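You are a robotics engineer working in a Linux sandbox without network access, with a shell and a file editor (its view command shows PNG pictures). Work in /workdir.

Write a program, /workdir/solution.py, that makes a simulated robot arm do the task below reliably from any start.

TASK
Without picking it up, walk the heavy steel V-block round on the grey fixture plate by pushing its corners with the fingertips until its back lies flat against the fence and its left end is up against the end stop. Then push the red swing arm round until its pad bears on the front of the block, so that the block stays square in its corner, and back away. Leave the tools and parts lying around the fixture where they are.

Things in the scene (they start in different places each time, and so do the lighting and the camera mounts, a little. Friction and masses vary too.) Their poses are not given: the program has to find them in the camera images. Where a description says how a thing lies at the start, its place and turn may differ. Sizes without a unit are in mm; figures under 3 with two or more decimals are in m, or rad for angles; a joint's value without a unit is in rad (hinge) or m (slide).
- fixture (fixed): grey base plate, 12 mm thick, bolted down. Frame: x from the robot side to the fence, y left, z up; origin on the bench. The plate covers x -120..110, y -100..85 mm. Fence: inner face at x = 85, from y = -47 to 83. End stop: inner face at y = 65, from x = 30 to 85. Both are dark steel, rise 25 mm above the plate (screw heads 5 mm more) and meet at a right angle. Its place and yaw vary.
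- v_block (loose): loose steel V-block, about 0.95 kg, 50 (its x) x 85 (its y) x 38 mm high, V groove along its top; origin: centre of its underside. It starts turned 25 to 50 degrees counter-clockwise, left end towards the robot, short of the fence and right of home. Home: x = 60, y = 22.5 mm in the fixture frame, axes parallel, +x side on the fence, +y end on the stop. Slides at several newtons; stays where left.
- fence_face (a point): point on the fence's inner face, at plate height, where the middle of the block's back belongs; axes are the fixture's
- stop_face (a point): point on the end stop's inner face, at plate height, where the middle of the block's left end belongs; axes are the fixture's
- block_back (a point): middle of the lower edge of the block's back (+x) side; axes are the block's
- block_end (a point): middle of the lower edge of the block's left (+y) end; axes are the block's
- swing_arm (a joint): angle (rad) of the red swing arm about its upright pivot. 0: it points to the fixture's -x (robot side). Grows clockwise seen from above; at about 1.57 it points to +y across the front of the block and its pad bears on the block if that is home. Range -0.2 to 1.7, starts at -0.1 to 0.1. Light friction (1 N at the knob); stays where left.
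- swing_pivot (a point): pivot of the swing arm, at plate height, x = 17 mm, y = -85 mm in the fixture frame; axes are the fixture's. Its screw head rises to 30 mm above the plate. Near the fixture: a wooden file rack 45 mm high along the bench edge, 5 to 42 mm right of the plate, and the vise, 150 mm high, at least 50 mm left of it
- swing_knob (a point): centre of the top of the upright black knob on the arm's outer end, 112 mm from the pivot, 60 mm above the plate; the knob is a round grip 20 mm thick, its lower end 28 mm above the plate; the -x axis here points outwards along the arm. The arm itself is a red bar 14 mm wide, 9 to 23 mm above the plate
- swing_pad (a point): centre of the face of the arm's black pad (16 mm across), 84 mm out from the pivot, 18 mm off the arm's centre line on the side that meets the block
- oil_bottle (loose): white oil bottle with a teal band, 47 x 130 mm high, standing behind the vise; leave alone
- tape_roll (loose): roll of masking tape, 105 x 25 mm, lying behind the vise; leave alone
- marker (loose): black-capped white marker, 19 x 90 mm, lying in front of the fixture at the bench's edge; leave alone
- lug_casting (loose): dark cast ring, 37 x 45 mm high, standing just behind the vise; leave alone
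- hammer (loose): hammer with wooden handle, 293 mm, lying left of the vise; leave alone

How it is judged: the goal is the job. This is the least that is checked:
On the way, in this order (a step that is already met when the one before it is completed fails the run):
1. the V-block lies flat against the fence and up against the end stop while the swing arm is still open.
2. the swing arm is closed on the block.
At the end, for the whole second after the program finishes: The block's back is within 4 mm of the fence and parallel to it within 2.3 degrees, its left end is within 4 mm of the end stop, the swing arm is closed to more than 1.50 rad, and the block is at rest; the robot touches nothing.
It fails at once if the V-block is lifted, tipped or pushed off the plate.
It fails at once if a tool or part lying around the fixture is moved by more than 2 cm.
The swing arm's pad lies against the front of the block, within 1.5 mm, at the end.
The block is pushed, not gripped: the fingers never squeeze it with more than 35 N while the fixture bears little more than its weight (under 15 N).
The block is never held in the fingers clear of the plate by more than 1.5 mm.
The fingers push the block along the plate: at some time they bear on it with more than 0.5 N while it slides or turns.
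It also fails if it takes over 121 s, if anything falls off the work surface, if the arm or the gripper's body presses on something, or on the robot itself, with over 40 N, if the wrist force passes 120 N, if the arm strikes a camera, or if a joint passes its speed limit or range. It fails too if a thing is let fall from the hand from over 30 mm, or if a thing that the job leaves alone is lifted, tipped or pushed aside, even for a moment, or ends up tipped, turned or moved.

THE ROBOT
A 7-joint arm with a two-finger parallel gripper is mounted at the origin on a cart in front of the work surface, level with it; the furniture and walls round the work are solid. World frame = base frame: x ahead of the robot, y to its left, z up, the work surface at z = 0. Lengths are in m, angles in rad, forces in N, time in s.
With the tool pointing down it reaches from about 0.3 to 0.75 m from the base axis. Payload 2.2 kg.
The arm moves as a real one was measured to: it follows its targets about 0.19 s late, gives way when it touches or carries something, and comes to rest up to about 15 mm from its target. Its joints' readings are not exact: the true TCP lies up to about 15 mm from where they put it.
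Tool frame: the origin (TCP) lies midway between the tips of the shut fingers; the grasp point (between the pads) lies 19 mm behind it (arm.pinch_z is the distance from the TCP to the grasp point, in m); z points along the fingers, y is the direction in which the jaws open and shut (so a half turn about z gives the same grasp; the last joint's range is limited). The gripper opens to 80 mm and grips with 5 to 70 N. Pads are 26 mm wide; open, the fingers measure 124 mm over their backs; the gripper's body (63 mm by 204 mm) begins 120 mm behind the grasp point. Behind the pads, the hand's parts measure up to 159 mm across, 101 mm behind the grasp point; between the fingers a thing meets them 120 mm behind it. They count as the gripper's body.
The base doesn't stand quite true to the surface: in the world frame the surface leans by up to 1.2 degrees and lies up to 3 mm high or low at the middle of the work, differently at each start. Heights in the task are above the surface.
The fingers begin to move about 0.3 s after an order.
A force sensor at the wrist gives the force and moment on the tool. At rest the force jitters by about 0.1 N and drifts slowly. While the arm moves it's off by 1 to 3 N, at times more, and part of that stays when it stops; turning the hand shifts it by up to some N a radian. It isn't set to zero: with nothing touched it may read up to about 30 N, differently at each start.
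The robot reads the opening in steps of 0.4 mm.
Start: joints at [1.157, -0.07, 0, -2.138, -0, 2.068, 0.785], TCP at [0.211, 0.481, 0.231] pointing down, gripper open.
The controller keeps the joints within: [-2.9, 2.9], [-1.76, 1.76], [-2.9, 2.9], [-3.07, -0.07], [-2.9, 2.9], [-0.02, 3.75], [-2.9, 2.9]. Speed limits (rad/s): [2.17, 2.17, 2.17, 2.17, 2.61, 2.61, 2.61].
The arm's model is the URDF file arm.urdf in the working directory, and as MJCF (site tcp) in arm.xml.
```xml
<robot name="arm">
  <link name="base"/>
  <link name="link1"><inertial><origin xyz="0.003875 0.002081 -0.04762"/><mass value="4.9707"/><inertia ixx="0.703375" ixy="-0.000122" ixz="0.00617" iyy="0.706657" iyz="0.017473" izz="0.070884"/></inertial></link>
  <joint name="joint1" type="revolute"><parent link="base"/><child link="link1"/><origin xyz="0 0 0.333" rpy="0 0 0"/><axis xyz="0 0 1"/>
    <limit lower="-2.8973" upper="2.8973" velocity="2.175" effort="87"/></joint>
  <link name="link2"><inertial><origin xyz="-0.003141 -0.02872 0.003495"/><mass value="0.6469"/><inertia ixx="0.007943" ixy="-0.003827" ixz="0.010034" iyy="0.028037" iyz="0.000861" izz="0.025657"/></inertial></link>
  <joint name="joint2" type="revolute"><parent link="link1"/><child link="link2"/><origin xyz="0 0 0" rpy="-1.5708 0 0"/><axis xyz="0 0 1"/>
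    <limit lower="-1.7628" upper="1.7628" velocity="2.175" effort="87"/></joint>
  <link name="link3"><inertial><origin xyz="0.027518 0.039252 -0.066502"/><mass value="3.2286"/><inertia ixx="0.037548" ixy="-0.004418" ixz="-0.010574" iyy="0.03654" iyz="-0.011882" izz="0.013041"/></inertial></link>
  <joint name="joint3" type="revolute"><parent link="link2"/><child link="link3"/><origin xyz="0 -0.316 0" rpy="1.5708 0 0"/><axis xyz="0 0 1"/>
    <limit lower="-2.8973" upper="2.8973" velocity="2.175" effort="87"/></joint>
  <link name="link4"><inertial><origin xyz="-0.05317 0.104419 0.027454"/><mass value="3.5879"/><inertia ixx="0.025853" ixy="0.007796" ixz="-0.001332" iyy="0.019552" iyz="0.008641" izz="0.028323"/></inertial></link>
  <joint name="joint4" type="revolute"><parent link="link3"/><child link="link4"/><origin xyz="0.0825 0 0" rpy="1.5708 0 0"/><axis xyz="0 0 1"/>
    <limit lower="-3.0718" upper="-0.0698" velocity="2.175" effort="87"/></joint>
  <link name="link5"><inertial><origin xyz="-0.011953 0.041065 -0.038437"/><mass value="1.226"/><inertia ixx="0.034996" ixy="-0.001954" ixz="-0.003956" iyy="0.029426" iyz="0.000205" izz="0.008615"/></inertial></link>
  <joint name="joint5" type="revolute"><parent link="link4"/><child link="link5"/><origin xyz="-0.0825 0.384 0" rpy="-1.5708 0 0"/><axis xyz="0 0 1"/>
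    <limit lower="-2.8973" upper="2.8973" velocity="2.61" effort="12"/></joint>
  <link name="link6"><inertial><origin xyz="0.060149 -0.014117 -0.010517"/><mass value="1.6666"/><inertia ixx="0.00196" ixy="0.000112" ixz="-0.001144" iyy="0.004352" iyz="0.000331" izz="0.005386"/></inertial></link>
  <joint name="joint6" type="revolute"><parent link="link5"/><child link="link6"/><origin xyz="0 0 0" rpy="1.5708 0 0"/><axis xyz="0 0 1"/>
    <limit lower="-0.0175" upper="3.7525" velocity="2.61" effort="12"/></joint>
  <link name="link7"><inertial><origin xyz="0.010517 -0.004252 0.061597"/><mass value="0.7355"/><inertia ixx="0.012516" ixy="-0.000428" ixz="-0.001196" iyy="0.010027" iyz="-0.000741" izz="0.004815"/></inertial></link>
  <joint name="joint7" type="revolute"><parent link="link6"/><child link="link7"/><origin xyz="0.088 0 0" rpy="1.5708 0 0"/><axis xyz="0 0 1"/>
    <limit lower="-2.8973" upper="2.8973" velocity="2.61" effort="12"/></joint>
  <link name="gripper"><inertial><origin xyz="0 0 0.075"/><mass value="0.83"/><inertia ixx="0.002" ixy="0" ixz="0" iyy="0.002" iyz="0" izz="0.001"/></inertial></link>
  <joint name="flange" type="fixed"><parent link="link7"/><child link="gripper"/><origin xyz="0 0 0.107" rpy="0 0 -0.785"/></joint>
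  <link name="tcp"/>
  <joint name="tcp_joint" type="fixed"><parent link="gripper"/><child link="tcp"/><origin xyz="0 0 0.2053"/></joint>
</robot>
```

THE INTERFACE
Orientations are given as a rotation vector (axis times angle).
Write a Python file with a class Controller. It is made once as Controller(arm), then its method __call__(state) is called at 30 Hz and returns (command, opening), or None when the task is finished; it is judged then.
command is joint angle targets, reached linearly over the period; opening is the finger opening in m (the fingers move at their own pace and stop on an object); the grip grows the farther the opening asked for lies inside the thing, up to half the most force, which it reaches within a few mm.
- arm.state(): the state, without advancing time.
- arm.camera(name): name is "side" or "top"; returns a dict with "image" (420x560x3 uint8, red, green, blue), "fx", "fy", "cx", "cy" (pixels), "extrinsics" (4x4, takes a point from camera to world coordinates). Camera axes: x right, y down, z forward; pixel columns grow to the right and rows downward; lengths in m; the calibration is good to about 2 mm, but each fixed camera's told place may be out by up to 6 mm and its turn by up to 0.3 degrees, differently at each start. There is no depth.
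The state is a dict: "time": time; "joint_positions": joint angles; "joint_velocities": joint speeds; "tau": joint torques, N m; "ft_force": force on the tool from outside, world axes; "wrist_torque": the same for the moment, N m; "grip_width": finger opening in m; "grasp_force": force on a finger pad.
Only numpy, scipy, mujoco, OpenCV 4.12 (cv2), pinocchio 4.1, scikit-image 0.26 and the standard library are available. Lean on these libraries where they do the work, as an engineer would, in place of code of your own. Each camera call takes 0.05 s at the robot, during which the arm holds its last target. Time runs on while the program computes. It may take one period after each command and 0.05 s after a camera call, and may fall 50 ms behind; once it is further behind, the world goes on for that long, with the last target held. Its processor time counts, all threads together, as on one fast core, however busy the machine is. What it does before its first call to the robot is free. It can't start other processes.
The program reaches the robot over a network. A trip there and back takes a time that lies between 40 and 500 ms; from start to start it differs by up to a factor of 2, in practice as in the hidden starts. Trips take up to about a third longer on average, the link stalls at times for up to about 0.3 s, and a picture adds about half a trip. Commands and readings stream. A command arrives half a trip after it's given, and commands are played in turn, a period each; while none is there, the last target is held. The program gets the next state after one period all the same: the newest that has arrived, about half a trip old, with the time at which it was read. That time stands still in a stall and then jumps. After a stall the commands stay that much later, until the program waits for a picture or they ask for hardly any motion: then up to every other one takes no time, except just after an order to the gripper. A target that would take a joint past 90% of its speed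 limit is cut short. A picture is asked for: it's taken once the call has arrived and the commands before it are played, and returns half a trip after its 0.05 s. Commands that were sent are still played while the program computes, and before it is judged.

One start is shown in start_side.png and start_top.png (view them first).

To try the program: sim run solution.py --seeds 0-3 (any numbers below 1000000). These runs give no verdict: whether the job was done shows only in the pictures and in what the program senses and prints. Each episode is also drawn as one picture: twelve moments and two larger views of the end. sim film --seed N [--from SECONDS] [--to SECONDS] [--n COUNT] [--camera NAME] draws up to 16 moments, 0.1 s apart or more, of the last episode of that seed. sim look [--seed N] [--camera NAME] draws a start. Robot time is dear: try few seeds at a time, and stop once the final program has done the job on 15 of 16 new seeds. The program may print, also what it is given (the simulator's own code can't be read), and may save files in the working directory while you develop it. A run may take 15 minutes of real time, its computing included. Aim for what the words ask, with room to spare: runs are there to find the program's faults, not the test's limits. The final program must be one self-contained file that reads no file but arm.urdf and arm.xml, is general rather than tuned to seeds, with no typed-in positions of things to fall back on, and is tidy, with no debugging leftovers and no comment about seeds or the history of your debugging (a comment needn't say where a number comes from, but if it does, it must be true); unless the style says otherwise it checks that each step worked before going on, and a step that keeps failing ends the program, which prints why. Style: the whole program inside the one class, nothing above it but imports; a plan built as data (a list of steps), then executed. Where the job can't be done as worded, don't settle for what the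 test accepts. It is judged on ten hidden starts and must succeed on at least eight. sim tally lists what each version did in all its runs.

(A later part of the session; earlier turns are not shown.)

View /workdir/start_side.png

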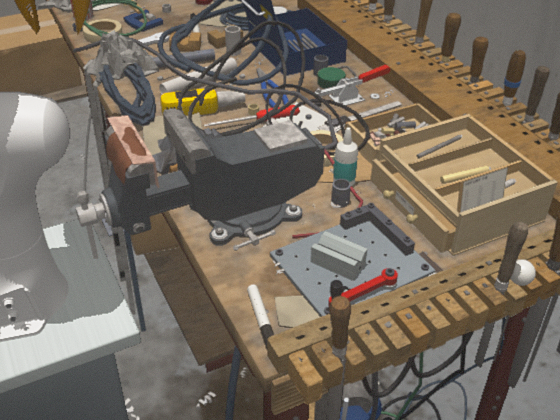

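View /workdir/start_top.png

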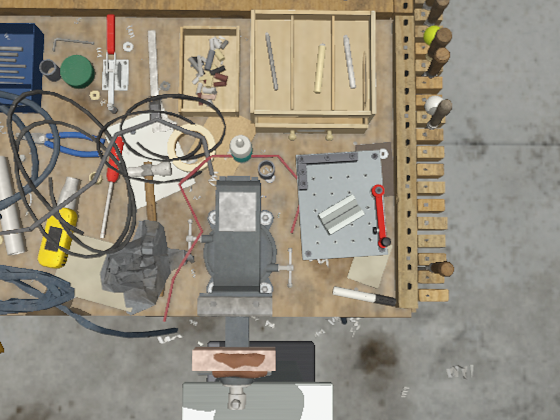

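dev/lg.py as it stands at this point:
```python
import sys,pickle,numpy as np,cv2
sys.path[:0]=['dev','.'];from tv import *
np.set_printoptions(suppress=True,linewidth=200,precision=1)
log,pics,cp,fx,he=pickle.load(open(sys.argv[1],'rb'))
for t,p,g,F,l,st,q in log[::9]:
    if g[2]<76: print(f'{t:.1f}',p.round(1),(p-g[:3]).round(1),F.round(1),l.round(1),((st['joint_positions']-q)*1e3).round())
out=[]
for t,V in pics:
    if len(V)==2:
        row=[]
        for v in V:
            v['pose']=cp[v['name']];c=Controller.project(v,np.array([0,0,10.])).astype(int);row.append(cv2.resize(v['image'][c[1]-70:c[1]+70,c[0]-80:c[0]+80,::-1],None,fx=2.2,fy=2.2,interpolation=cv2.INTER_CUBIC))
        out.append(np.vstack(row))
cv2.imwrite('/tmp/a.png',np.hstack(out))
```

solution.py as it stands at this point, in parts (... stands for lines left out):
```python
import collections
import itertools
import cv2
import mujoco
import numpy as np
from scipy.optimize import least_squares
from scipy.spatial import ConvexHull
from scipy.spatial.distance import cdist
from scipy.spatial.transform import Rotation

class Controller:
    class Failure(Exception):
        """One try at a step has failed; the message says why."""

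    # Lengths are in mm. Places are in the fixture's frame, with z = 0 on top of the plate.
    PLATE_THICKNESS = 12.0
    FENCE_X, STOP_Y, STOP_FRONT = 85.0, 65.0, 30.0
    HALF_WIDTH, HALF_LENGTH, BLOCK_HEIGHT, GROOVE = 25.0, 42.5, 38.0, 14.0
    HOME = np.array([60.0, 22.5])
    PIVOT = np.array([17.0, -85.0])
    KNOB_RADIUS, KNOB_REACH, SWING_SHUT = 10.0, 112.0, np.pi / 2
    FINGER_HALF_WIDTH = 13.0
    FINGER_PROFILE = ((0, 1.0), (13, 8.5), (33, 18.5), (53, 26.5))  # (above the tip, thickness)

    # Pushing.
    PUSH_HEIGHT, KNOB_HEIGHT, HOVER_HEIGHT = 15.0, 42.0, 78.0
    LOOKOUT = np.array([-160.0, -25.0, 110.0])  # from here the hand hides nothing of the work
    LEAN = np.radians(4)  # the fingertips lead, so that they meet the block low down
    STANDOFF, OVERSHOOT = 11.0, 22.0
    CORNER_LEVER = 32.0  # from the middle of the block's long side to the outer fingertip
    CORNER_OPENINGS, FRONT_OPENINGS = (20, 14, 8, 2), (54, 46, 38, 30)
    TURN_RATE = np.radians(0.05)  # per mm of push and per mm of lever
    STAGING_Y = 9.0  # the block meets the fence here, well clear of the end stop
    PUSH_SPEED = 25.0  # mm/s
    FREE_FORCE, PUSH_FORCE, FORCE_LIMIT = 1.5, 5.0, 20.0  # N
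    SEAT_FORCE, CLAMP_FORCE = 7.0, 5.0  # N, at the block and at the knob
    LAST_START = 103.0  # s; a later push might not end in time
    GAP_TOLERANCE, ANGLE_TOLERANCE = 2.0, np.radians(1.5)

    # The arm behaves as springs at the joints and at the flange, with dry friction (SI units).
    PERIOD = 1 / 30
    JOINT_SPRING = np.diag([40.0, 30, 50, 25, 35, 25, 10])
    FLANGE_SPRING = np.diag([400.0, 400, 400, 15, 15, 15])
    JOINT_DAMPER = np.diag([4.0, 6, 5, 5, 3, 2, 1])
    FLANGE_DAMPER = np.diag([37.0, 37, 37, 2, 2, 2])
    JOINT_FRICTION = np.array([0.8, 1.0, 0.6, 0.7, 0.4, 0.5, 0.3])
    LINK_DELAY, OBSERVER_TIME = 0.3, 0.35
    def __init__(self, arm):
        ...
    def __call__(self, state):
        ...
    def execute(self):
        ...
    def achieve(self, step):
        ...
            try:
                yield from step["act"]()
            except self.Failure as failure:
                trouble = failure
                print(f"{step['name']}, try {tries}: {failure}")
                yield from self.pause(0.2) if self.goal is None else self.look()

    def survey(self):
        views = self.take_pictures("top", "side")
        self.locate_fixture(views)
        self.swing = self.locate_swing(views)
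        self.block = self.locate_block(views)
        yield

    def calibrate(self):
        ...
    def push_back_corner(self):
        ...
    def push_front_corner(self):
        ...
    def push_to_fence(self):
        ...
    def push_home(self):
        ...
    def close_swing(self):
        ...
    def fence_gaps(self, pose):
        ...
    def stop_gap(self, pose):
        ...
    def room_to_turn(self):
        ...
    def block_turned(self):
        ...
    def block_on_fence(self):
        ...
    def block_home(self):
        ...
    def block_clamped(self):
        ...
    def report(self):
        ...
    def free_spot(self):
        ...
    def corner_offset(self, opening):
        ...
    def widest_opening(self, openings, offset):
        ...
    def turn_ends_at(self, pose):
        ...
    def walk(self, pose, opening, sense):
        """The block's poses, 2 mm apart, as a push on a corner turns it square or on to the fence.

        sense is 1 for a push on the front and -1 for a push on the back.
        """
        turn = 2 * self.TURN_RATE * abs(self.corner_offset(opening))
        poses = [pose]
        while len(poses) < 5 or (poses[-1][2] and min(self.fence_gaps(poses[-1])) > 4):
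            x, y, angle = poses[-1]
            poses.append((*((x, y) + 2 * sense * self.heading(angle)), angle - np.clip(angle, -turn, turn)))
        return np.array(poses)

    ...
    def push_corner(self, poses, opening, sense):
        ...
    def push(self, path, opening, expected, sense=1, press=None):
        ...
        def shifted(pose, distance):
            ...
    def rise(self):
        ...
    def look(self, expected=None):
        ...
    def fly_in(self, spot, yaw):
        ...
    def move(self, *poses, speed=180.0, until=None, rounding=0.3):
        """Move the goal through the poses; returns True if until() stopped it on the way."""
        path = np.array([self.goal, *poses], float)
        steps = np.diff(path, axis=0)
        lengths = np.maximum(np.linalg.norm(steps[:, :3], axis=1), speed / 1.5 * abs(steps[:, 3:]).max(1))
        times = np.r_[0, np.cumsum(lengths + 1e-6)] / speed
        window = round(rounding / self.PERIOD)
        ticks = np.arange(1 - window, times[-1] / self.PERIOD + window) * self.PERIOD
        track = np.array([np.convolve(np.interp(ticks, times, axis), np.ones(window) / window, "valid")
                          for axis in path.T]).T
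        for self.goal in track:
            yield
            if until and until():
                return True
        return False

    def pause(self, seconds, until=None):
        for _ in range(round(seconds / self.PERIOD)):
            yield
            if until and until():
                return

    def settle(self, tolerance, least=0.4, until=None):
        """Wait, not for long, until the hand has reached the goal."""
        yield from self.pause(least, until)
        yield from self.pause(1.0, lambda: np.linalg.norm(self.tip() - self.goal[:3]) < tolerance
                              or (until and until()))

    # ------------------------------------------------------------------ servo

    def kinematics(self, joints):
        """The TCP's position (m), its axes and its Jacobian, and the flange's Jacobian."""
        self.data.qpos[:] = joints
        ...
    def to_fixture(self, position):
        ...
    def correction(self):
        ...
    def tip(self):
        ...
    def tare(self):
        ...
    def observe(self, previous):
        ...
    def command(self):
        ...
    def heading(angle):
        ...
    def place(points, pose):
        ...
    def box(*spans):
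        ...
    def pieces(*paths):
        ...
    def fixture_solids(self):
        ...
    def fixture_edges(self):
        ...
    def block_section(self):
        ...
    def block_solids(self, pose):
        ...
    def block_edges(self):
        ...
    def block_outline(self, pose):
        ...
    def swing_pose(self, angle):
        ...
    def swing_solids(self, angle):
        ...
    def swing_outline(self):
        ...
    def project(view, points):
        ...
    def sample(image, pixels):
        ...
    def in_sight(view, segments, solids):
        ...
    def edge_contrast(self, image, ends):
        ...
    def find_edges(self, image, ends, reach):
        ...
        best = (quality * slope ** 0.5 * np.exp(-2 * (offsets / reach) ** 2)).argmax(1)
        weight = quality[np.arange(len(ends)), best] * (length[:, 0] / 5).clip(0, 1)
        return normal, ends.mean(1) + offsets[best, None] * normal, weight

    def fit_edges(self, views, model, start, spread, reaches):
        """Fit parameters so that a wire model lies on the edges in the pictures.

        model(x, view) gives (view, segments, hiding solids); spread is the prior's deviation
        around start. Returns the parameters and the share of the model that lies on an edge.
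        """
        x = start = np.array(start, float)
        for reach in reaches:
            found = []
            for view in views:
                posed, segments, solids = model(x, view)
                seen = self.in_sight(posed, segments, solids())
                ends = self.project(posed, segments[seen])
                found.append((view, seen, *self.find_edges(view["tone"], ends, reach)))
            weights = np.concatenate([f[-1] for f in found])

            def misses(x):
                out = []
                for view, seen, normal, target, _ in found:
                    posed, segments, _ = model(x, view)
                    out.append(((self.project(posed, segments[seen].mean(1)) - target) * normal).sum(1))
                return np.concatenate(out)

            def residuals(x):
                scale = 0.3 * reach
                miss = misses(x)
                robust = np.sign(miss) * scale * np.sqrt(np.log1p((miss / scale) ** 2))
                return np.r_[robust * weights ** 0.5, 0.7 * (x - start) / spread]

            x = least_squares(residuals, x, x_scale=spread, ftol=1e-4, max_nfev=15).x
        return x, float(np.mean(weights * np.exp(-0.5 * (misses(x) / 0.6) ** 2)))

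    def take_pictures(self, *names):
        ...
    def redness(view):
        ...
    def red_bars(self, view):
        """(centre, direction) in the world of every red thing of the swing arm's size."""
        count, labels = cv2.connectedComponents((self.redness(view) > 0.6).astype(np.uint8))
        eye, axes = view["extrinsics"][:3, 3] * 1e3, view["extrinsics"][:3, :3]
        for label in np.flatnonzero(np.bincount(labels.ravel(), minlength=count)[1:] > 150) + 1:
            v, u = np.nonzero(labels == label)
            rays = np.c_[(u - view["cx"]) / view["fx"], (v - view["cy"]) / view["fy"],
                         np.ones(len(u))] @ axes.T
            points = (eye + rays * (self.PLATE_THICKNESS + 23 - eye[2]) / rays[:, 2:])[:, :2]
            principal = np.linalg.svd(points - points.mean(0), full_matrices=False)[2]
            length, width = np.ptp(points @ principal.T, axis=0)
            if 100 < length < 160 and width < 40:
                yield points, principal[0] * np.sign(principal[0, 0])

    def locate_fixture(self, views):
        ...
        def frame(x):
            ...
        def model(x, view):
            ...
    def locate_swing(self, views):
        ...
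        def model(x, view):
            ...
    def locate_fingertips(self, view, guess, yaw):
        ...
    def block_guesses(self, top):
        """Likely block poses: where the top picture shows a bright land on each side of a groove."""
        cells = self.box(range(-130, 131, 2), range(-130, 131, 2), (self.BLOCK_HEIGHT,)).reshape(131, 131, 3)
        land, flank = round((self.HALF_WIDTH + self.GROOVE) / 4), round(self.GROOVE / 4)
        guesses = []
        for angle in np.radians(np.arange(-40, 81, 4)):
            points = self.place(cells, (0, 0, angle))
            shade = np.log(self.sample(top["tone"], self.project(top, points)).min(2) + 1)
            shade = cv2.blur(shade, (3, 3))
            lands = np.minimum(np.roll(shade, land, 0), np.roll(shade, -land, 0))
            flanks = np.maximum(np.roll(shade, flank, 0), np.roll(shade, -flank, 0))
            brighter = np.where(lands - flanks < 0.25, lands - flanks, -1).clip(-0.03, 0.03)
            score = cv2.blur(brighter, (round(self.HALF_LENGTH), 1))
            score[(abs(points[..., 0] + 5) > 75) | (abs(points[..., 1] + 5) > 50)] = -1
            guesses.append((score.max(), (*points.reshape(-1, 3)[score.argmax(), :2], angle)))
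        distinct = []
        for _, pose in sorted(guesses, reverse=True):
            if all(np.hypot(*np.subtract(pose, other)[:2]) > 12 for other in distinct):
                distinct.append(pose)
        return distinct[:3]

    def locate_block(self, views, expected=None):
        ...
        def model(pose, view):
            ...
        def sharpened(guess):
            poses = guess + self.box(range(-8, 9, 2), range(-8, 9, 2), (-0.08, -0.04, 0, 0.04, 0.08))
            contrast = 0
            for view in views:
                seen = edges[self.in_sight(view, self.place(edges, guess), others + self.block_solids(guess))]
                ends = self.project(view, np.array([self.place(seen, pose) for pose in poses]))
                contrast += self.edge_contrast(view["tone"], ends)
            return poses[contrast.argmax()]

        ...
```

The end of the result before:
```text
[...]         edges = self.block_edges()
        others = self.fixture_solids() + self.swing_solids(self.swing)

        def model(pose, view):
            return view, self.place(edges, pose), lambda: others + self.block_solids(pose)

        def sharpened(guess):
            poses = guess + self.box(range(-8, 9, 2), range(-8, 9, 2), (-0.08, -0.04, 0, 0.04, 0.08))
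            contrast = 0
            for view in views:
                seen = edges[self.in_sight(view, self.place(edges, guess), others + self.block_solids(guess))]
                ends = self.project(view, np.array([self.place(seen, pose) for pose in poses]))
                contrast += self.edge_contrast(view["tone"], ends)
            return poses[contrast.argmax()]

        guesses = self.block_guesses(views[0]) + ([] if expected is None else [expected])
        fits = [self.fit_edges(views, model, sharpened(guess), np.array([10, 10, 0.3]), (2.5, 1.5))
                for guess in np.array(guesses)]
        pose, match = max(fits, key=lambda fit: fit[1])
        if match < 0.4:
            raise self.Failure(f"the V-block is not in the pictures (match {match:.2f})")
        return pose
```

```bash
cd /workdir; python - <<'E'
s=open('solution.py').read()
def rep(a,b):
    global s
    assert a in s,a
    s=s.replace(a,b)
rep("FENCE_X, STOP_Y, STOP_FRONT = 85.0, 65.0, 30.0","FENCE_X, STOP_Y = 85.0, 65.0")
rep("# from here the hand hides nothing of the work","# with the hand here, both cameras see the block")
rep("(centre, direction) in the world of every red thing of the swing arm's size.","World points and long axis (away from the robot) of each red thing of the swing arm's size.")
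rep("        for self.goal in track:\n            yield\n","        for goal in track:\n            self.goal = goal\n            yield\n")
rep("    STANDOFF, OVERSHOOT = 11.0, 22.0","    STANDOFF, OVERSHOOT = 11.0, 22.0  # room before a push; most extra travel when pressing")
rep("FORCE_LIMIT = 1.5, 5.0, 20.0  # N","FORCE_LIMIT = 1.5, 5.0, 20.0  # N: firmness free, pushing; a jam")
rep('''    def survey(self):
''','''    def survey(self):
        """Find the fixture, the swing arm and the block before anything moves."""
''')
rep("model(x, view) gives (view, segments, hiding solids); spread is the prior's deviation\n        around start. Returns the parameters and the share of the model that lies on an edge.",
    "model(x, view) gives the posed view, the segments, and a function that lists the solids\n        which may hide them. spread is the prior's deviation around start, reaches the search\n        distance (pixels) of each pass. Returns x and the share of the model that lies on an edge.")
rep('''    def settle(self, tolerance, least=0.4, until=None):
        """Wait, not for long, until the hand has reached the goal."""
        yield from self.pause(least, until)
        yield from self.pause(1.0, lambda: np.linalg.norm(self.tip() - self.goal[:3]) < tolerance
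                              or (until and until()))
''','''    def settle(self, tolerance):
        """Wait, not for long, until the hand has reached the goal."""
        yield from self.pause(0.4)
        yield from self.pause(1.0, lambda: np.linalg.norm(self.tip() - self.goal[:3]) < tolerance)
''')
rep('''        cells = self.box(range(-130, 131, 2), range(-130, 131, 2), (self.BLOCK_HEIGHT,)).reshape(131, 131, 3)
''','''        span = range(-130, 131, 2)
        cells = self.box(span, span, (self.BLOCK_HEIGHT,)).reshape(len(span), len(span), 3)
''')
rep('''                seen = edges[self.in_sight(view, self.place(edges, guess), others + self.block_solids(guess))]
''','''                _, segments, solids = model(guess, view)
                seen = edges[self.in_sight(view, segments, solids())]
''')
rep('''            poses.append((*((x, y) + 2 * sense * self.heading(angle)), angle - np.clip(angle, -turn, turn)))
''','''            x, y = (x, y) + 2 * sense * self.heading(angle)
            poses.append((x, y, angle - np.clip(angle, -turn, turn)))
''')
open('solution.py','w').write(s)
E
awk 'length>108' solution.py; sed -n 305,420p solution.py; OMP_NUM_THREADS=1 python dev/mock.py 0 4; cat solution.py dev/wrap.py > dev/logged.py; sim run dev/logged.py --seeds 6-7
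```

```text
            ahead = self.fixture[:3, :2] @ self.heading(self.goal[3])
            self.pressed = yield from self.move(shifted(path[-1], self.OVERSHOOT), speed=10,
                                                until=lambda: -self.force @ ahead > press)
        if not jammed:
            yield from self.pause(0.6)
        self.firmness = self.FREE_FORCE
        yield from self.move(shifted(np.r_[self.tip()[:2], self.goal[2:]], -8), speed=40)
        yield from self.pause(0.3)
        yield from self.pause(1.0, until=lambda: np.linalg.norm(self.force[:2]) < 2)
        if jammed:
            raise self.Failure("the push met too much resistance")
        yield from self.look(expected)

    def rise(self):
        if self.goal[2] < self.HOVER_HEIGHT:
            yield from self.move([*self.goal[:2], self.HOVER_HEIGHT, *self.goal[3:]])

    def look(self, expected=None):
        """Take the hand out of the way and measure the block and the swing arm."""
        yield from self.rise()
        yield from self.move([*self.LOOKOUT, np.clip(self.goal[3], 0, 0.8), 0])
        views = self.take_pictures("top", "side")
        self.swing = self.locate_swing(views)
        self.block = self.locate_block(views, self.block if expected is None else expected)
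        yield

    def fly_in(self, spot, yaw):
        """From the start pose, swing high over the vise to a place above the spot."""
        position, axes = self.kinematics(self.joints)[:2]
        forward = self.fixture[:3, :3].T @ axes[:, 0]
        self.goal = np.r_[self.to_fixture(position), np.arctan2(forward[1], forward[0]), 0]
        high = 300.0
        yield from self.move([*self.goal[:2], high, *self.goal[3:]], [*spot, high, yaw, 0],
                             [*spot, self.HOVER_HEIGHT, yaw, 0], speed=330, rounding=0.6)

    def move(self, *poses, speed=180.0, until=None, rounding=0.3):
        """Move the goal through the poses; returns True if until() stopped it on the way."""
        path = np.array([self.goal, *poses], float)
        steps = np.diff(path, axis=0)
        lengths = np.maximum(np.linalg.norm(steps[:, :3], axis=1), speed / 1.5 * abs(steps[:, 3:]).max(1))
        times = np.r_[0, np.cumsum(lengths + 1e-6)] / speed
        window = round(rounding / self.PERIOD)
        ticks = np.arange(1 - window, times[-1] / self.PERIOD + window) * self.PERIOD
        track = np.array([np.convolve(np.interp(ticks, times, axis), np.ones(window) / window, "valid")
                          for axis in path.T]).T
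        for goal in track:
            self.goal = goal
            yield
            if until and until():
                return True
        return False

    def pause(self, seconds, until=None):
        for _ in range(round(seconds / self.PERIOD)):
            yield
            if until and until():
                return

    def settle(self, tolerance):
        """Wait, not for long, until the hand has reached the goal."""
        yield from self.pause(0.4)
        yield from self.pause(1.0, lambda: np.linalg.norm(self.tip() - self.goal[:3]) < tolerance)

    # ------------------------------------------------------------------ servo

    def kinematics(self, joints):
        """The TCP's position (m), its axes and its Jacobian, and the flange's Jacobian."""
        self.data.qpos[:] = joints
        mujoco.mj_kinematics(self.model, self.data)
        mujoco.mj_comPos(self.model, self.data)
        site, at_tcp, at_flange = self.data.site("tcp"), np.zeros((6, 7)), np.zeros((6, 7))
        mujoco.mj_jacSite(self.model, self.data, at_tcp[:3], at_tcp[3:], site.id)
        mujoco.mj_jacBody(self.model, self.data, at_flange[:3], at_flange[3:],
                          self.model.body("gripper").id)
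        return site.xpos.copy(), site.xmat.reshape(3, 3).copy(), at_tcp, at_flange

    def to_fixture(self, position):
        return (position * 1e3 - self.fixture[:3, 3]) @ self.fixture[:3, :3]

    def correction(self):
        return np.zeros(3) if self.hand_error is None else self.hand_error

    def tip(self):
        """Where the fingertips are now."""
        return self.to_fixture(self.kinematics(self.state["joint_positions"])[0]) + self.correction()

    def tare(self):
        self.force_zero, self.force = self.force_zero + self.force, np.zeros(3)

    def observe(self, previous):
        """Track the contact force, and the joint torque that neither it nor the model explains.

        At a sliding joint that torque is a lasting load; at a stuck one it is taken as friction
        for as far as friction goes.
        """
        state, data = self.state, self.data
        self.force = self.force + 0.4 * (state["ft_force"] - self.force_zero - self.force)
        elapsed = state["time"] - previous["time"]
        if elapsed <= 0 or self.goal is None:
            return
        jacobian = self.kinematics(state["joint_positions"])[2]
        data.qvel[:] = state["joint_velocities"]
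        data.qacc[:] = (data.qvel - previous["joint_velocities"]) / max(elapsed, self.PERIOD)
        mujoco.mj_inverse(self.model, data)
        sliding = abs(data.qvel) > 0.008
        friction = self.JOINT_FRICTION * np.where(sliding, np.sign(data.qvel), self.slip[0])
        surprise = state["tau"] - data.qfrc_inverse + jacobian[:3].T @ self.force - friction - self.load
        gain = self.PERIOD / self.OBSERVER_TIME
        change = gain * surprise.clip(-4, 4)
        slip = (self.slip[-1] + 0.6 * ~sliding * change / self.JOINT_FRICTION).clip(-1, 1)
        self.load = self.load + np.where(sliding | (abs(slip) == 1), change, 0)
        self.slip[-1] = slip
        self.contact = self.contact + gain * (self.force - self.contact)

    def command(self):
        """Joint targets for the goal, shifted so that the arm's springs carry friction and load.
0 OK t=81 gaps [-0.02 -0.02] -0.0 sw 1.572 peak 21.1 tilt 0.1 v 1.4 mishaps 0 ['', 'blk', 'knob'] c 1.2 mu 0.30 0.52 b [-9.67  3.73  0.7 ]
1 OK t=75 gaps [-0.01 -0.01] -0.0 sw 1.571 peak 22.0 tilt 0.1 v 1.4 mishaps 0 ['', 'blk', 'knob'] c 1.6 mu 0.27 0.59 b [-22.2   -8.99   0.8 ]
2 OK t=66 gaps [-0.02 -0.01] -0.0 sw 1.571 peak 18.6 tilt 0.2 v 1.5 mishaps 0 ['', 'blk', 'knob'] c 0.8 mu 0.20 0.99 b [-15.    -1.06   0.52]
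3 OK t=73 gaps [-0.02 -0.02] -0.0 sw 1.571 peak 16.1 tilt 0.2 v 1.4 mishaps 0 ['', 'blk', 'knob'] c 0.8 mu 0.15 0.98 b [-27.65  -8.74   0.65]
seed 6: ran (66.58 s, 0.68 s of it while the program computed)
  peaks (forces smoothed over 0.04 s; joint_speed as a share of its limit): {'wrist_N': 11.94, 'joint_speed': 0.51}
  printed:
      0.9 s  find the fixture: done; block 69.8 mm from the fence, 32.9 mm from the stop, turned 33.5 deg; swing arm at 0.023 rad
     11.2 s  calibrate the hand: done; block 69.8 mm from the fence, 32.9 mm from the stop, turned 33.5 deg; swing arm at 0.023 rad
     11.2 s  turn the block by its back corner: done; block 69.8 mm from the fence, 32.9 mm from the stop, turned 33.5 deg; swing arm at 0.023 rad
     21.8 s  turn the block by its front corner: done; block 36.3 mm from the fence, 17.6 mm from the stop, turned -2.7 deg; swing arm at 0.023 rad
     34.2 s  push the block to the fence: done; block 0.2 mm from the fence, 17.2 mm from the stop, turned -0.9 deg; swing arm at 0.022 rad
     47.6 s  push the block to the end stop: done; block -0.0 mm from the fence, -0.7 mm from the stop, turned -0.2 deg; swing arm at 0.022 rad
     65.0 s  close the swing arm: done; block -0.0 mm from the fence, -0.7 mm from the stop, turned -0.4 deg; swing arm at 1.572 rad
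    data/r5294_1628.pkl
seed 7: ran (72.04 s, 0.88 s of it while the program computed)
  peaks (forces smoothed over 0.04 s; joint_speed as a share of its limit): {'wrist_N': 12.02, 'joint_speed': 0.49}
  printed:
      1.3 s  find the fixture: done; block 83.9 mm from the fence, 52.9 mm from the stop, turned 47.2 deg; swing arm at 0.081 rad
     11.2 s  calibrate the hand: done; block 83.9 mm from the fence, 52.9 mm from the stop, turned 47.2 deg; swing arm at 0.081 rad
     11.2 s  turn the block by its back corner: done; block 83.9 mm from the fence, 52.9 mm from the stop, turned 47.2 deg; swing arm at 0.081 rad
     22.2 s  turn the block by its front corner: done; block 52.9 mm from the fence, 30.8 mm from the stop, turned -4.0 deg; swing arm at 0.079 rad
     36.2 s  push the block to the fence: done; block 0.2 mm from the fence, 30.4 mm from the stop, turned -0.6 deg; swing arm at 0.079 rad
     51.4 s  push the block to the end stop: done; block 0.0 mm from the fence, -0.5 mm from the stop, turned -0.1 deg; swing arm at 0.077 rad
     70.4 s  close the swing arm: done; block 0.1 mm from the fence, -0.5 mm from the stop, turned -0.2 deg; swing arm at 1.573 rad
    data/r5200_1551.pkl
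seed 6 drawn, picture: /workdir/pics/film_15_6.png
seed 7 drawn, picture: /workdir/pics/film_15_7.png
2 run
```

```bash
cd /workdir; python dev/lg.py data/r5200_1551.pkl | cut -c1-78 | awk 'NR%1==0' | sed -n '18,200p'
```

View /tmp/a.png

```text
11.0 [-91.3  28.7   2.3] [  0.2  -1.8 -70.7] [-0.3  0.4 -0.2] [-0.6 -0.9 -0.4 
12.6 [-74.9 -39.3  75.1] [-2.9 -7.7 -0.1] [-0.4 -0.4 -0.1] [-0.7 -0.8 -0.4  0.
12.9 [-73.2 -36.1  74.9] [-1.2 -4.5 13.6] [-0.3  0.8  0.1] [-0.7 -0.8 -0.4  0.
13.2 [-73.  -36.   74.9] [-1.1 -4.3 28.6] [-0.3  0.6  0.1] [-0.6 -0.7 -0.4  0.
13.5 [-75.7 -33.4  64.5] [-3.8 -1.8 33.1] [-0.3  0.4  0.2] [-0.6 -0.8 -0.4  0.
13.8 [-74.6 -31.   48.4] [-2.7  0.7 30.9] [-0.3  0.5 -0. ] [-0.6 -0.7 -0.4  0.
14.1 [-74.2 -31.7  34.5] [-2.2 -0.  19.5] [-0.4  0.5 -0.1] [-0.6 -0.6 -0.4  0.
14.4 [-73.8 -31.8  18.5] [-1.8 -0.2  3.5] [-0.3  0.5 -0.1] [-0.6 -0.6 -0.4  0.
14.6 [-73.8 -31.9  13.5] [-3.6 -2.2 -1.5] [-0.1 -0.1 -0. ] [-0.6 -0.6 -0.4  0.
15.0 [-73.4 -32.1  13.6] [-8.1 -8.  -1.4] [-0.1 -0.2  0.2] [-0.6 -0.6 -0.4  0.
15.2 [-71.7 -29.3  13.6] [ -9.  -12.   -1.4] [-0.1 -0.2  0.1] [-0.8 -0.6 -0.6 
15.6 [-65.1 -21.6  14.7] [ -4.9 -11.3  -0.3] [-0.5 -0.2  0.3] [-0.8 -0.6 -0.8 
15.9 [-64.4 -16.9  14.2] [ -7.6 -13.3  -0.8] [-0.7 -1.   0.3] [-0.8 -0.8 -0.9 
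16.2 [-61.8  -9.4  14.2] [ -8.9 -12.2  -0.8] [-1.3 -0.8  0.5] [-0.9 -0.9 -1.  
16.5 [-57.6  -0.9  14.3] [-9.1 -9.7 -0.7] [-0.9 -1.   0.1] [-0.9 -0.8 -1.1  0.
16.8 [-53.3   5.8  14.4] [-9.9 -8.6 -0.6] [-0.8 -0.7 -0. ] [-0.8 -0.8 -1.1  0.
17.1 [-49.1  11.1  14.8] [-11.3  -8.3  -0.2] [-1.1 -0.6 -0.3] [-0.9 -0.8 -1.1 
17.4 [-44.   16.5  15. ] [-12.2  -7.4   0. ] [-1.2 -0.7  0.3] [-0.9 -0.9 -1.1 
17.7 [-38.3  20.7  15.2] [-12.1  -6.    0.2] [-1.3 -0.5  0.1] [-0.9 -0.8 -1.1 
18.0 [-32.2  24.6  15.2] [-6.6 -2.2  0.2] [-1.2 -0.3  0. ] [-0.9 -0.8 -1.1  0.
18.3 [-27.1  26.6  15.2] [-1.5 -0.2  0.2] [-1.4 -0.2  0.5] [-0.9 -0.9 -1.1  0.
18.6 [-27.1  26.5  15.2] [-0.  -0.3  0.2] [-1.4  0.1  0.2] [-0.9 -0.9 -1.1  0.
18.9 [-27.1  26.2  15.2] [ 7.5 -0.4  0.2] [-1.2  0.1  0.2] [-0.9 -0.9 -1.1  0.
19.2 [-29.7  24.1  15.4] [ 5.4 -2.4  0.4] [ 0.2 -0.4 -0.1] [-0.9 -1.  -1.1  0.
19.5 [-34.3  22.8  16.3] [ 0.8 -3.7 -5.4] [-0.2 -0.3  0.1] [-1.  -1.  -1.1  0.
19.8 [-35.4  23.2  15.8] [ -0.3  -3.3 -50.2] [-0.1 -0.2  0.1] [-1.  -1.  -1.1 
23.9 [-40.4  -4.9  75. ] [ 1.3 -0.2  0.9] [-0.5 -0.  -0.2] [-0.8 -1.  -1.1  0.
24.2 [-40.   -4.8  75.1] [ 1.7 -0.1 15.4] [-0.8 -0.1 -0.2] [-0.8 -1.  -1.1  0.
24.5 [-40.2  -5.   70.5] [ 1.5 -0.2 25.8] [-0.7 -0.4  0.4] [-0.8 -0.9 -1.1  0.
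24.7 [-42.3  -4.9  55.5] [-0.5 -0.1 25.8] [-0.9 -0.2  0.1] [-0.8 -0.9 -1.1  0.
25.1 [-43.   -5.6  38.2] [-1.3 -0.8 21.5] [-0.9 -0.2 -0.1] [-0.8 -0.8 -1.1  0.
25.4 [-43.4  -6.2  23.8] [-1.7 -1.4  8.8] [-0.5 -0.1  0.1] [-0.8 -0.7 -1.1  0.
25.7 [-44.   -6.1  13.8] [-2.3 -1.4 -1.2] [-0.6 -0.2 -0.2] [-0.8 -0.7 -1.1  0.
26.0 [-43.8  -6.2  13.6] [-2.1 -1.4 -1.4] [-0.7 -0.  -0. ] [-0.8 -0.7 -1.1  0.
26.3 [-43.8  -6.2  13.6] [-2.1 -1.4 -1.4] [-0.7 -0.  -0.1] [-0.8 -0.7 -1.1  0.
26.6 [-43.8  -6.2  13.6] [-2.1 -1.4 -1.4] [-0.7 -0.  -0. ] [-0.8 -0.7 -1.1  0.
26.9 [-43.8  -6.2  13.6] [-4.7 -1.3 -1.4] [ 0.   0.  -0.1] [-0.7 -0.7 -1.1  0.
27.2 [-43.8  -6.2  13.6] [-12.1  -0.7  -1.4] [-0.   0.  -0.1] [-0.7 -0.7 -1.1 
27.4 [-38.5  -7.6  15.6] [-14.2  -1.7   0.6] [-0.1 -0.  -0.1] [-0.8 -0.7 -1.1 
27.7 [-29.9  -7.9  15.1] [-13.2  -1.7   0.1] [-0.6 -0.2  0.3] [-0.8 -0.8 -1.1 
28.1 [-26.3  -7.5  14.6] [-17.   -0.8  -0.4] [-2.  -0.4  0.4] [-0.8 -0.8 -1.1 
28.3 [-21.   -7.6  14.7] [-19.3  -0.6  -0.3] [-1.9 -0.2  0.3] [-0.8 -0.8 -1.1 
28.7 [-10.1  -7.7  14.7] [-15.8  -0.3  -0.3] [-2.1  0.  -0.2] [-0.8 -0.8 -1.  
29.0 [-1.2 -8.1 14.8] [-14.4  -0.3  -0.2] [-2.  -0.3  0. ] [-0.8 -0.7 -0.9  0.
29.3 [ 6.1 -8.5 14.9] [-14.2  -0.4  -0.1] [-1.8 -0.  -0.1] [-0.8 -0.8 -0.8  0.
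29.6 [13.9 -9.2 15. ] [-8.2 -1.  -0. ] [-1.8 -0.1 -0.1] [-0.8 -0.8 -0.7  0.5 -
29.9 [19.9 -9.8 15. ] [-4.4 -1.6  0. ] [-1.7 -0.1 -0.3] [-0.9 -0.8 -0.7  0.5 -
30.2 [20.8 -9.9 15.1] [-6.6 -1.7  0.1] [-1.9  0.  -0.3] [-0.8 -0.8 -0.6  0.5 -
30.5 [ 22.6 -10.   15. ] [-7.7 -1.8  0. ] [-2.9 -0.3  0.6] [-0.8 -0.8 -0.6  0.
30.8 [ 22.7 -10.1  15.1] [-10.6  -1.9   0.1] [-4.  -0.3  0.7] [-0.8 -0.8 -0.6 
31.1 [ 22.9 -10.2  15.1] [-13.4  -2.    0.1] [-5.6 -0.8  1.3] [-0.8 -0.7 -0.6 
31.4 [ 23.1 -10.3  15.1] [-14.9  -2.1   0.1] [-7.7 -1.2  2.2] [-0.8 -0.8 -0.6 
31.6 [ 23.3 -10.5  15.2] [-14.7  -2.3   0.2] [-9.7 -1.8  2.9] [-0.8 -0.8 -0.6 
32.0 [ 23.3 -10.5  15.2] [-13.8  -2.2   0.2] [-10.7  -1.8   3.5] [-0.8 -0.7 -0
32.3 [ 23.  -10.4  15.1] [-4.4 -1.1  0.1] [-9.6 -1.9  3.5] [-1.  -0.8 -0.7  0.
32.6 [ 22.5 -10.4  14.5] [ 5.6 -0.1 -0.5] [-4.1 -0.6  1.6] [-1.1 -0.8 -1.   0.
32.9 [ 19.9 -11.5  13.4] [ 4.6 -1.1 -1.6] [ 0.1  0.1 -0.1] [-1.1 -1.  -1.   0.
33.2 [ 13.1 -13.2  13.9] [-2.2 -2.7 -3.1] [-0.   0.  -0.1] [-0.9 -1.  -1.   0.
33.5 [ 14.1 -13.4  14.8] [ -1.2  -3.  -41.9] [ 0.2  0.  -0.1] [-1.  -1.1 -1.  
39.3 [ 54.5 -76.1  74.6] [ 1.2 -1.8  1.8] [ 0.  0. -0.] [-0.6 -1.1 -0.4  1.   
39.7 [ 54.6 -75.9  76. ] [ 1.4 -1.6 18. ] [-0.1 -0.   0.1] [-0.6 -1.2 -0.4  1.
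40.0 [ 51.4 -73.9  70. ] [-1.8  0.4 27. ] [-0.2 -0.2  0.4] [-0.6 -1.1 -0.4  0.
40.3 [ 49.7 -73.8  53.9] [-3.5  0.6 25.9] [-0.1  0.1  0.3] [-0.6 -1.1 -0.4  0.
40.6 [ 50.2 -75.1  37.6] [-3.1 -0.8 21.6] [-0.1 -0.3 -0.1] [-0.6 -1.  -0.4  0.
40.8 [ 50.3 -76.   23.7] [-2.9 -1.7  8.7] [ 0.   0.  -0.1] [-0.6 -0.8 -0.4  0.
41.2 [ 50.2 -76.6  13.4] [-3.  -2.3 -1.6] [ 0.1 -0.2 -0.2] [-0.6 -0.8 -0.4  0.
41.5 [ 50.6 -76.9  13.4] [-2.6 -2.6 -1.6] [-0.  -0.2  0.1] [-0.6 -0.8 -0.4  0.
41.8 [ 50.8 -76.8  13.4] [-2.5 -2.5 -1.6] [-0.1 -0.1  0.1] [-0.6 -0.8 -0.4  0.
42.0 [ 50.9 -76.6  13.4] [-2.3 -2.3 -1.6] [-0.1 -0.2 -0. ] [-0.6 -0.8 -0.4  0.
42.4 [ 51.1 -76.3  13.4] [-2.1 -5.3 -1.6] [-0.1 -0.1  0. ] [-0.6 -0.8 -0.4  0.
42.7 [ 51.6 -75.7  13.5] [ -1.8 -12.2  -1.5] [ 0.  -0.1 -0.1] [-0.6 -0.9 -0.4 
43.0 [ 52.8 -68.9  13.2] [ -1.3 -12.8  -1.8] [ 0.  -0.2 -0.1] [-0.9 -1.2 -0.4 
43.3 [ 53.2 -62.7  13.8] [ -1.9 -14.1  -1.2] [ 0.2 -1.4 -0.7] [-0.8 -1.3 -0.4 
43.4 [ 53.1 -62.1  13.8] [ -2.9 -20.9  -1.2] [ 0.  -1.7 -0.8] [-0.8 -1.3 -0.4 
43.9 [ 53.2 -52.1  14.1] [ -3.7 -17.8  -0.9] [ 0.2 -1.4 -0.8] [-0.9 -1.3 -0.4 
44.2 [ 53.4 -45.8  14.2] [ -3.6 -13.   -0.8] [ 0.2 -1.7 -1.1] [-1.  -1.3 -0.4 
44.5 [ 54.2 -37.6  14.6] [-2.8 -7.2 -0.4] [-0.2 -1.6 -0.6] [-1.  -1.4 -0.4  0.
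44.8 [ 54.6 -34.4  15.3] [-2.4 -7.   0.3] [-0.1 -1.6 -1. ] [-0.9 -1.4 -0.4  0.
45.0 [ 54.6 -33.2  15.2] [-2.4 -8.9  0.2] [-0.3 -1.8 -1. ] [-0.9 -1.3 -0.4  0.
45.4 [ 54.6 -32.2  15.2] [ -2.4 -10.9   0.2] [-0.4 -3.4 -1.1] [-0.9 -1.3 -0.4 
45.7 [ 54.7 -32.   15.3] [ -2.3 -13.7   0.3] [-0.3 -4.8 -1.3] [-0.8 -1.3 -0.4 
45.9 [ 54.7 -31.8  15.3] [ -2.3 -16.5   0.3] [-0.5 -6.6 -1.3] [-0.8 -1.3 -0.4 
46.3 [ 54.7 -31.5  15.3] [ -2.3 -16.8   0.3] [-0.8 -9.2 -1.7] [-0.7 -1.3 -0.4 
46.6 [ 54.8 -31.3  15.3] [ -2.2 -16.6   0.3] [ -0.8 -11.5  -1.9] [-0.7 -1.3 -0
46.9 [ 54.8 -31.3  15.4] [ -1.9 -13.5   0.4] [ -0.9 -11.6  -1.9] [-0.9 -1.3 -1
47.1 [ 54.8 -31.3  15.4] [-0.9 -2.   0.4] [ -0.8 -11.3  -1.8] [-1.  -1.3 -1.1 
47.5 [ 54.7 -32.   15.5] [-0.2  6.6  0.5] [ 0.  -6.3 -1.8] [-1.1 -1.3 -1.4  0.
47.8 [ 54.4 -33.   16.4] [-0.4  6.3  1.4] [ 0.3 -0.5 -0.6] [-1.4 -0.9 -1.4  0.
48.1 [ 53.3 -39.6  18.1] [-1.4 -0.4 -3.6] [ 0.1  0.1 -0.1] [-1.2 -0.9 -1.4  0.
48.4 [ 52.4 -42.1  17. ] [ -2.4  -2.8 -49. ] [ 0.1  0.1 -0.1] [-1.1 -0.8 -1.  
54.1 [ -95.7 -115.3   76.7] [ 1.6 -5.1 10.3] [0.1 0.  0.1] [-0.9 -1.  -0.4  0.
54.4 [ -97.3 -114.2   75. ] [ 0.  -3.9 23.6] [ 0.3 -0.1  0.3] [-0.9 -1.  -0.4 
54.7 [-100.6 -112.2   61.3] [-3.3 -1.9 19.1] [0.2 0.  0.3] [-0.9 -1.  -0.4  0.
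55.0 [-101.  -112.5   45.4] [-3.7 -2.2  3.4] [ 0.2 -0.3 -0.2] [-0.9 -1.  -0.4 
55.3 [-100.9 -112.8   40.2] [-3.6 -2.5 -1.8] [ 0.3 -0.1 -0. ] [-0.9 -0.9 -0.4 
55.6 [-100.4 -112.5   40.3] [-3.2 -2.3 -1.7] [0.3 0.1 0.1] [-0.8 -0.9 -0.4  0.
55.8 [-100.1 -112.2   40.3] [-2.8 -1.9 -1.7] [ 0.3 -0.   0.1] [-0.7 -0.9 -0.4 
56.2 [ -99.7 -111.7   40.3] [-2.4 -1.5 -1.7] [ 0.  0. -0.] [-0.7 -0.9 -0.4  0.
56.5 [ -99.4 -111.4   40.3] [-2.5 -6.1 -1.7] [ 0.  -0.1  0. ] [-0.7 -1.  -0.4 
56.8 [ -98.7 -110.5   40.4] [ -2.  -12.7  -1.6] [-0.1 -0.3 -0. ] [-0.8 -1.  -0
57.0 [ -97.8 -106.4   41.4] [ -0.6 -16.   -0.6] [ 0.2 -0.2 -0.1] [-0.9 -1.  -0
57.4 [-97.5 -96.8  42.4] [ -0.3 -13.9   0.4] [ 0.2 -0.9 -0.3] [-0.8 -1.  -0.4 
57.6 [-98.1 -93.7  42.4] [ -1.2 -18.3   0.4] [-0.1 -1.2 -0.2] [-0.8 -1.  -0.4 
58.0 [-98.3 -84.7  42.4] [ -2.3 -16.7   0.4] [ 0.2 -1.4 -0.2] [-0.9 -1.  -0.4 
58.3 [-98.1 -75.1  42.3] [ -3.4 -14.5   0.3] [-0.1 -1.2 -0.1] [-0.8 -0.9 -0.4 
58.5 [-97.3 -68.3  42.3] [ -4.5 -15.    0.3] [ 0.2 -1.3  0.1] [-0.8 -0.9 -0.4 
58.9 [-95.8 -59.9  42.3] [ -5.3 -13.7   0.3] [-0.  -1.3 -0.2] [-0.9 -0.9 -0.4 
59.2 [-94.  -53.   42.3] [ -6.3 -13.8   0.3] [-0.  -1.1  0. ] [-0.8 -0.9 -0.4 
59.5 [-91.5 -45.4  42.3] [ -7.  -13.    0.3] [-0.3 -1.6  0. ] [-0.9 -0.9 -0.5 
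59.8 [-88.9 -39.   42.3] [ -8.1 -13.1   0.3] [-0.4 -1.4  0.1] [-0.9 -0.9 -0.6 
60.1 [-85.4 -31.7  42.3] [ -8.6 -12.1   0.3] [-0.2 -1.3  0.1] [-0.9 -0.9 -0.6 
60.4 [-82.  -25.4  42.2] [ -9.7 -11.8   0.2] [-0.6 -1.1  0.3] [-0.9 -0.9 -0.7 
60.5 [-80.3 -22.1  42.2] [-12.9 -14.2   0.2] [-0.2 -1.6  0.2] [-0.8 -0.9 -0.7 
61.0 [-73.6 -13.   42.2] [-11.4 -10.5   0.2] [-0.5 -1.3  0. ] [-0.9 -0.9 -0.7 
61.3 [-69.   -7.7  42.1] [-12.4 -10.2   0.1] [-1.  -0.8  0.5] [-0.9 -0.9 -0.8 
61.6 [-63.6  -2.4  42.2] [-13.   -9.5   0.2] [-1.1 -0.5  0.6] [-0.9 -0.9 -0.8 
61.9 [-57.6   3.   42.1] [-13.1  -8.4   0.1] [-1.5 -0.4  0.9] [-0.9 -0.8 -0.9 
62.1 [-52.5   7.1  42.1] [-14.4  -8.1   0.1] [-1.5 -0.4  0.8] [-0.9 -0.9 -0.9 
62.5 [-45.7  11.9  42.2] [-14.4  -6.7   0.2] [-1.5  0.   0.9] [-1.  -0.9 -0.9 
62.8 [-39.7  15.5  42.3] [-15.2  -6.    0.3] [-1.4  0.3  1. ] [-0.9 -1.  -0.9 
63.1 [-32.4  19.3  42.3] [-15.   -4.7   0.3] [-1.5  0.5  1. ] [-1.  -0.9 -1.  
63.3 [-27.   21.7  42.4] [-16.8  -4.3   0.4] [-1.7  0.5  1.1] [-1.  -0.9 -1.  
63.7 [-18.9  24.7  42.4] [-12.9  -2.3   0.4] [-1.9  1.   0.9] [-1.  -0.9 -1.  
64.0 [-10.9  26.9  42.5] [-5.9 -0.1  0.5] [-1.6  1.2  1. ] [-1.  -0.9 -1.   0.
64.2 [-6.6 27.7 42.4] [-4.6  0.7  0.4] [-1.2  1.3  1.1] [-1.1 -0.9 -1.1  0.6  
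64.5 [-6.3 27.7 42.4] [-7.3  0.7  0.4] [-1.6  1.6  1. ] [-1.  -0.9 -1.1  0.6  
64.9 [-3.8 27.7 42.4] [-7.8  0.7  0.4] [-1.8  1.7  1.1] [-1.  -0.9 -1.1  0.6  
65.2 [-3.7 27.7 42.4] [-10.7   0.7   0.4] [-3.   1.6  1.9] [-1.  -0.9 -1.2  0.
65.5 [-3.6 27.7 42.4] [-13.6   0.7   0.4] [-4.4  1.6  2.4] [-1.  -1.  -1.2  0.
65.7 [-3.4 27.6 42.5] [-14.4   0.6   0.5] [-6.1  1.7  2.8] [-1.  -0.9 -1.3  0.
66.1 [-3.2 27.6 42.6] [-14.2   0.6   0.6] [-8.7  1.6  3.3] [-1.  -0.9 -1.3  0.
66.4 [-3.1 27.6 42.7] [-11.9   0.5   0.7] [-9.9  1.7  3.2] [-1.  -0.9 -1.3  0.
66.7 [-3.1 27.6 42.7] [-0.8  0.2  0.7] [-10.2   1.5   3.4] [-1.  -0.9 -1.3  0.
67.0 [-3.9 27.8 42.5] [6.9 0.2 0.5] [-3.8  0.9  2.3] [-1.  -1.  -1.3  0.4 -0.3
67.2 [-5.  27.3 42.1] [ 6.2 -0.3  0.1] [-0.4  0.2  0.3] [-1.1 -1.1 -1.3  0.4 -
67.6 [-12.6  24.   41.6] [ -1.4  -3.5 -10.4] [-0.1 -0.5  0. ] [-1.1 -1.1 -1.3
```

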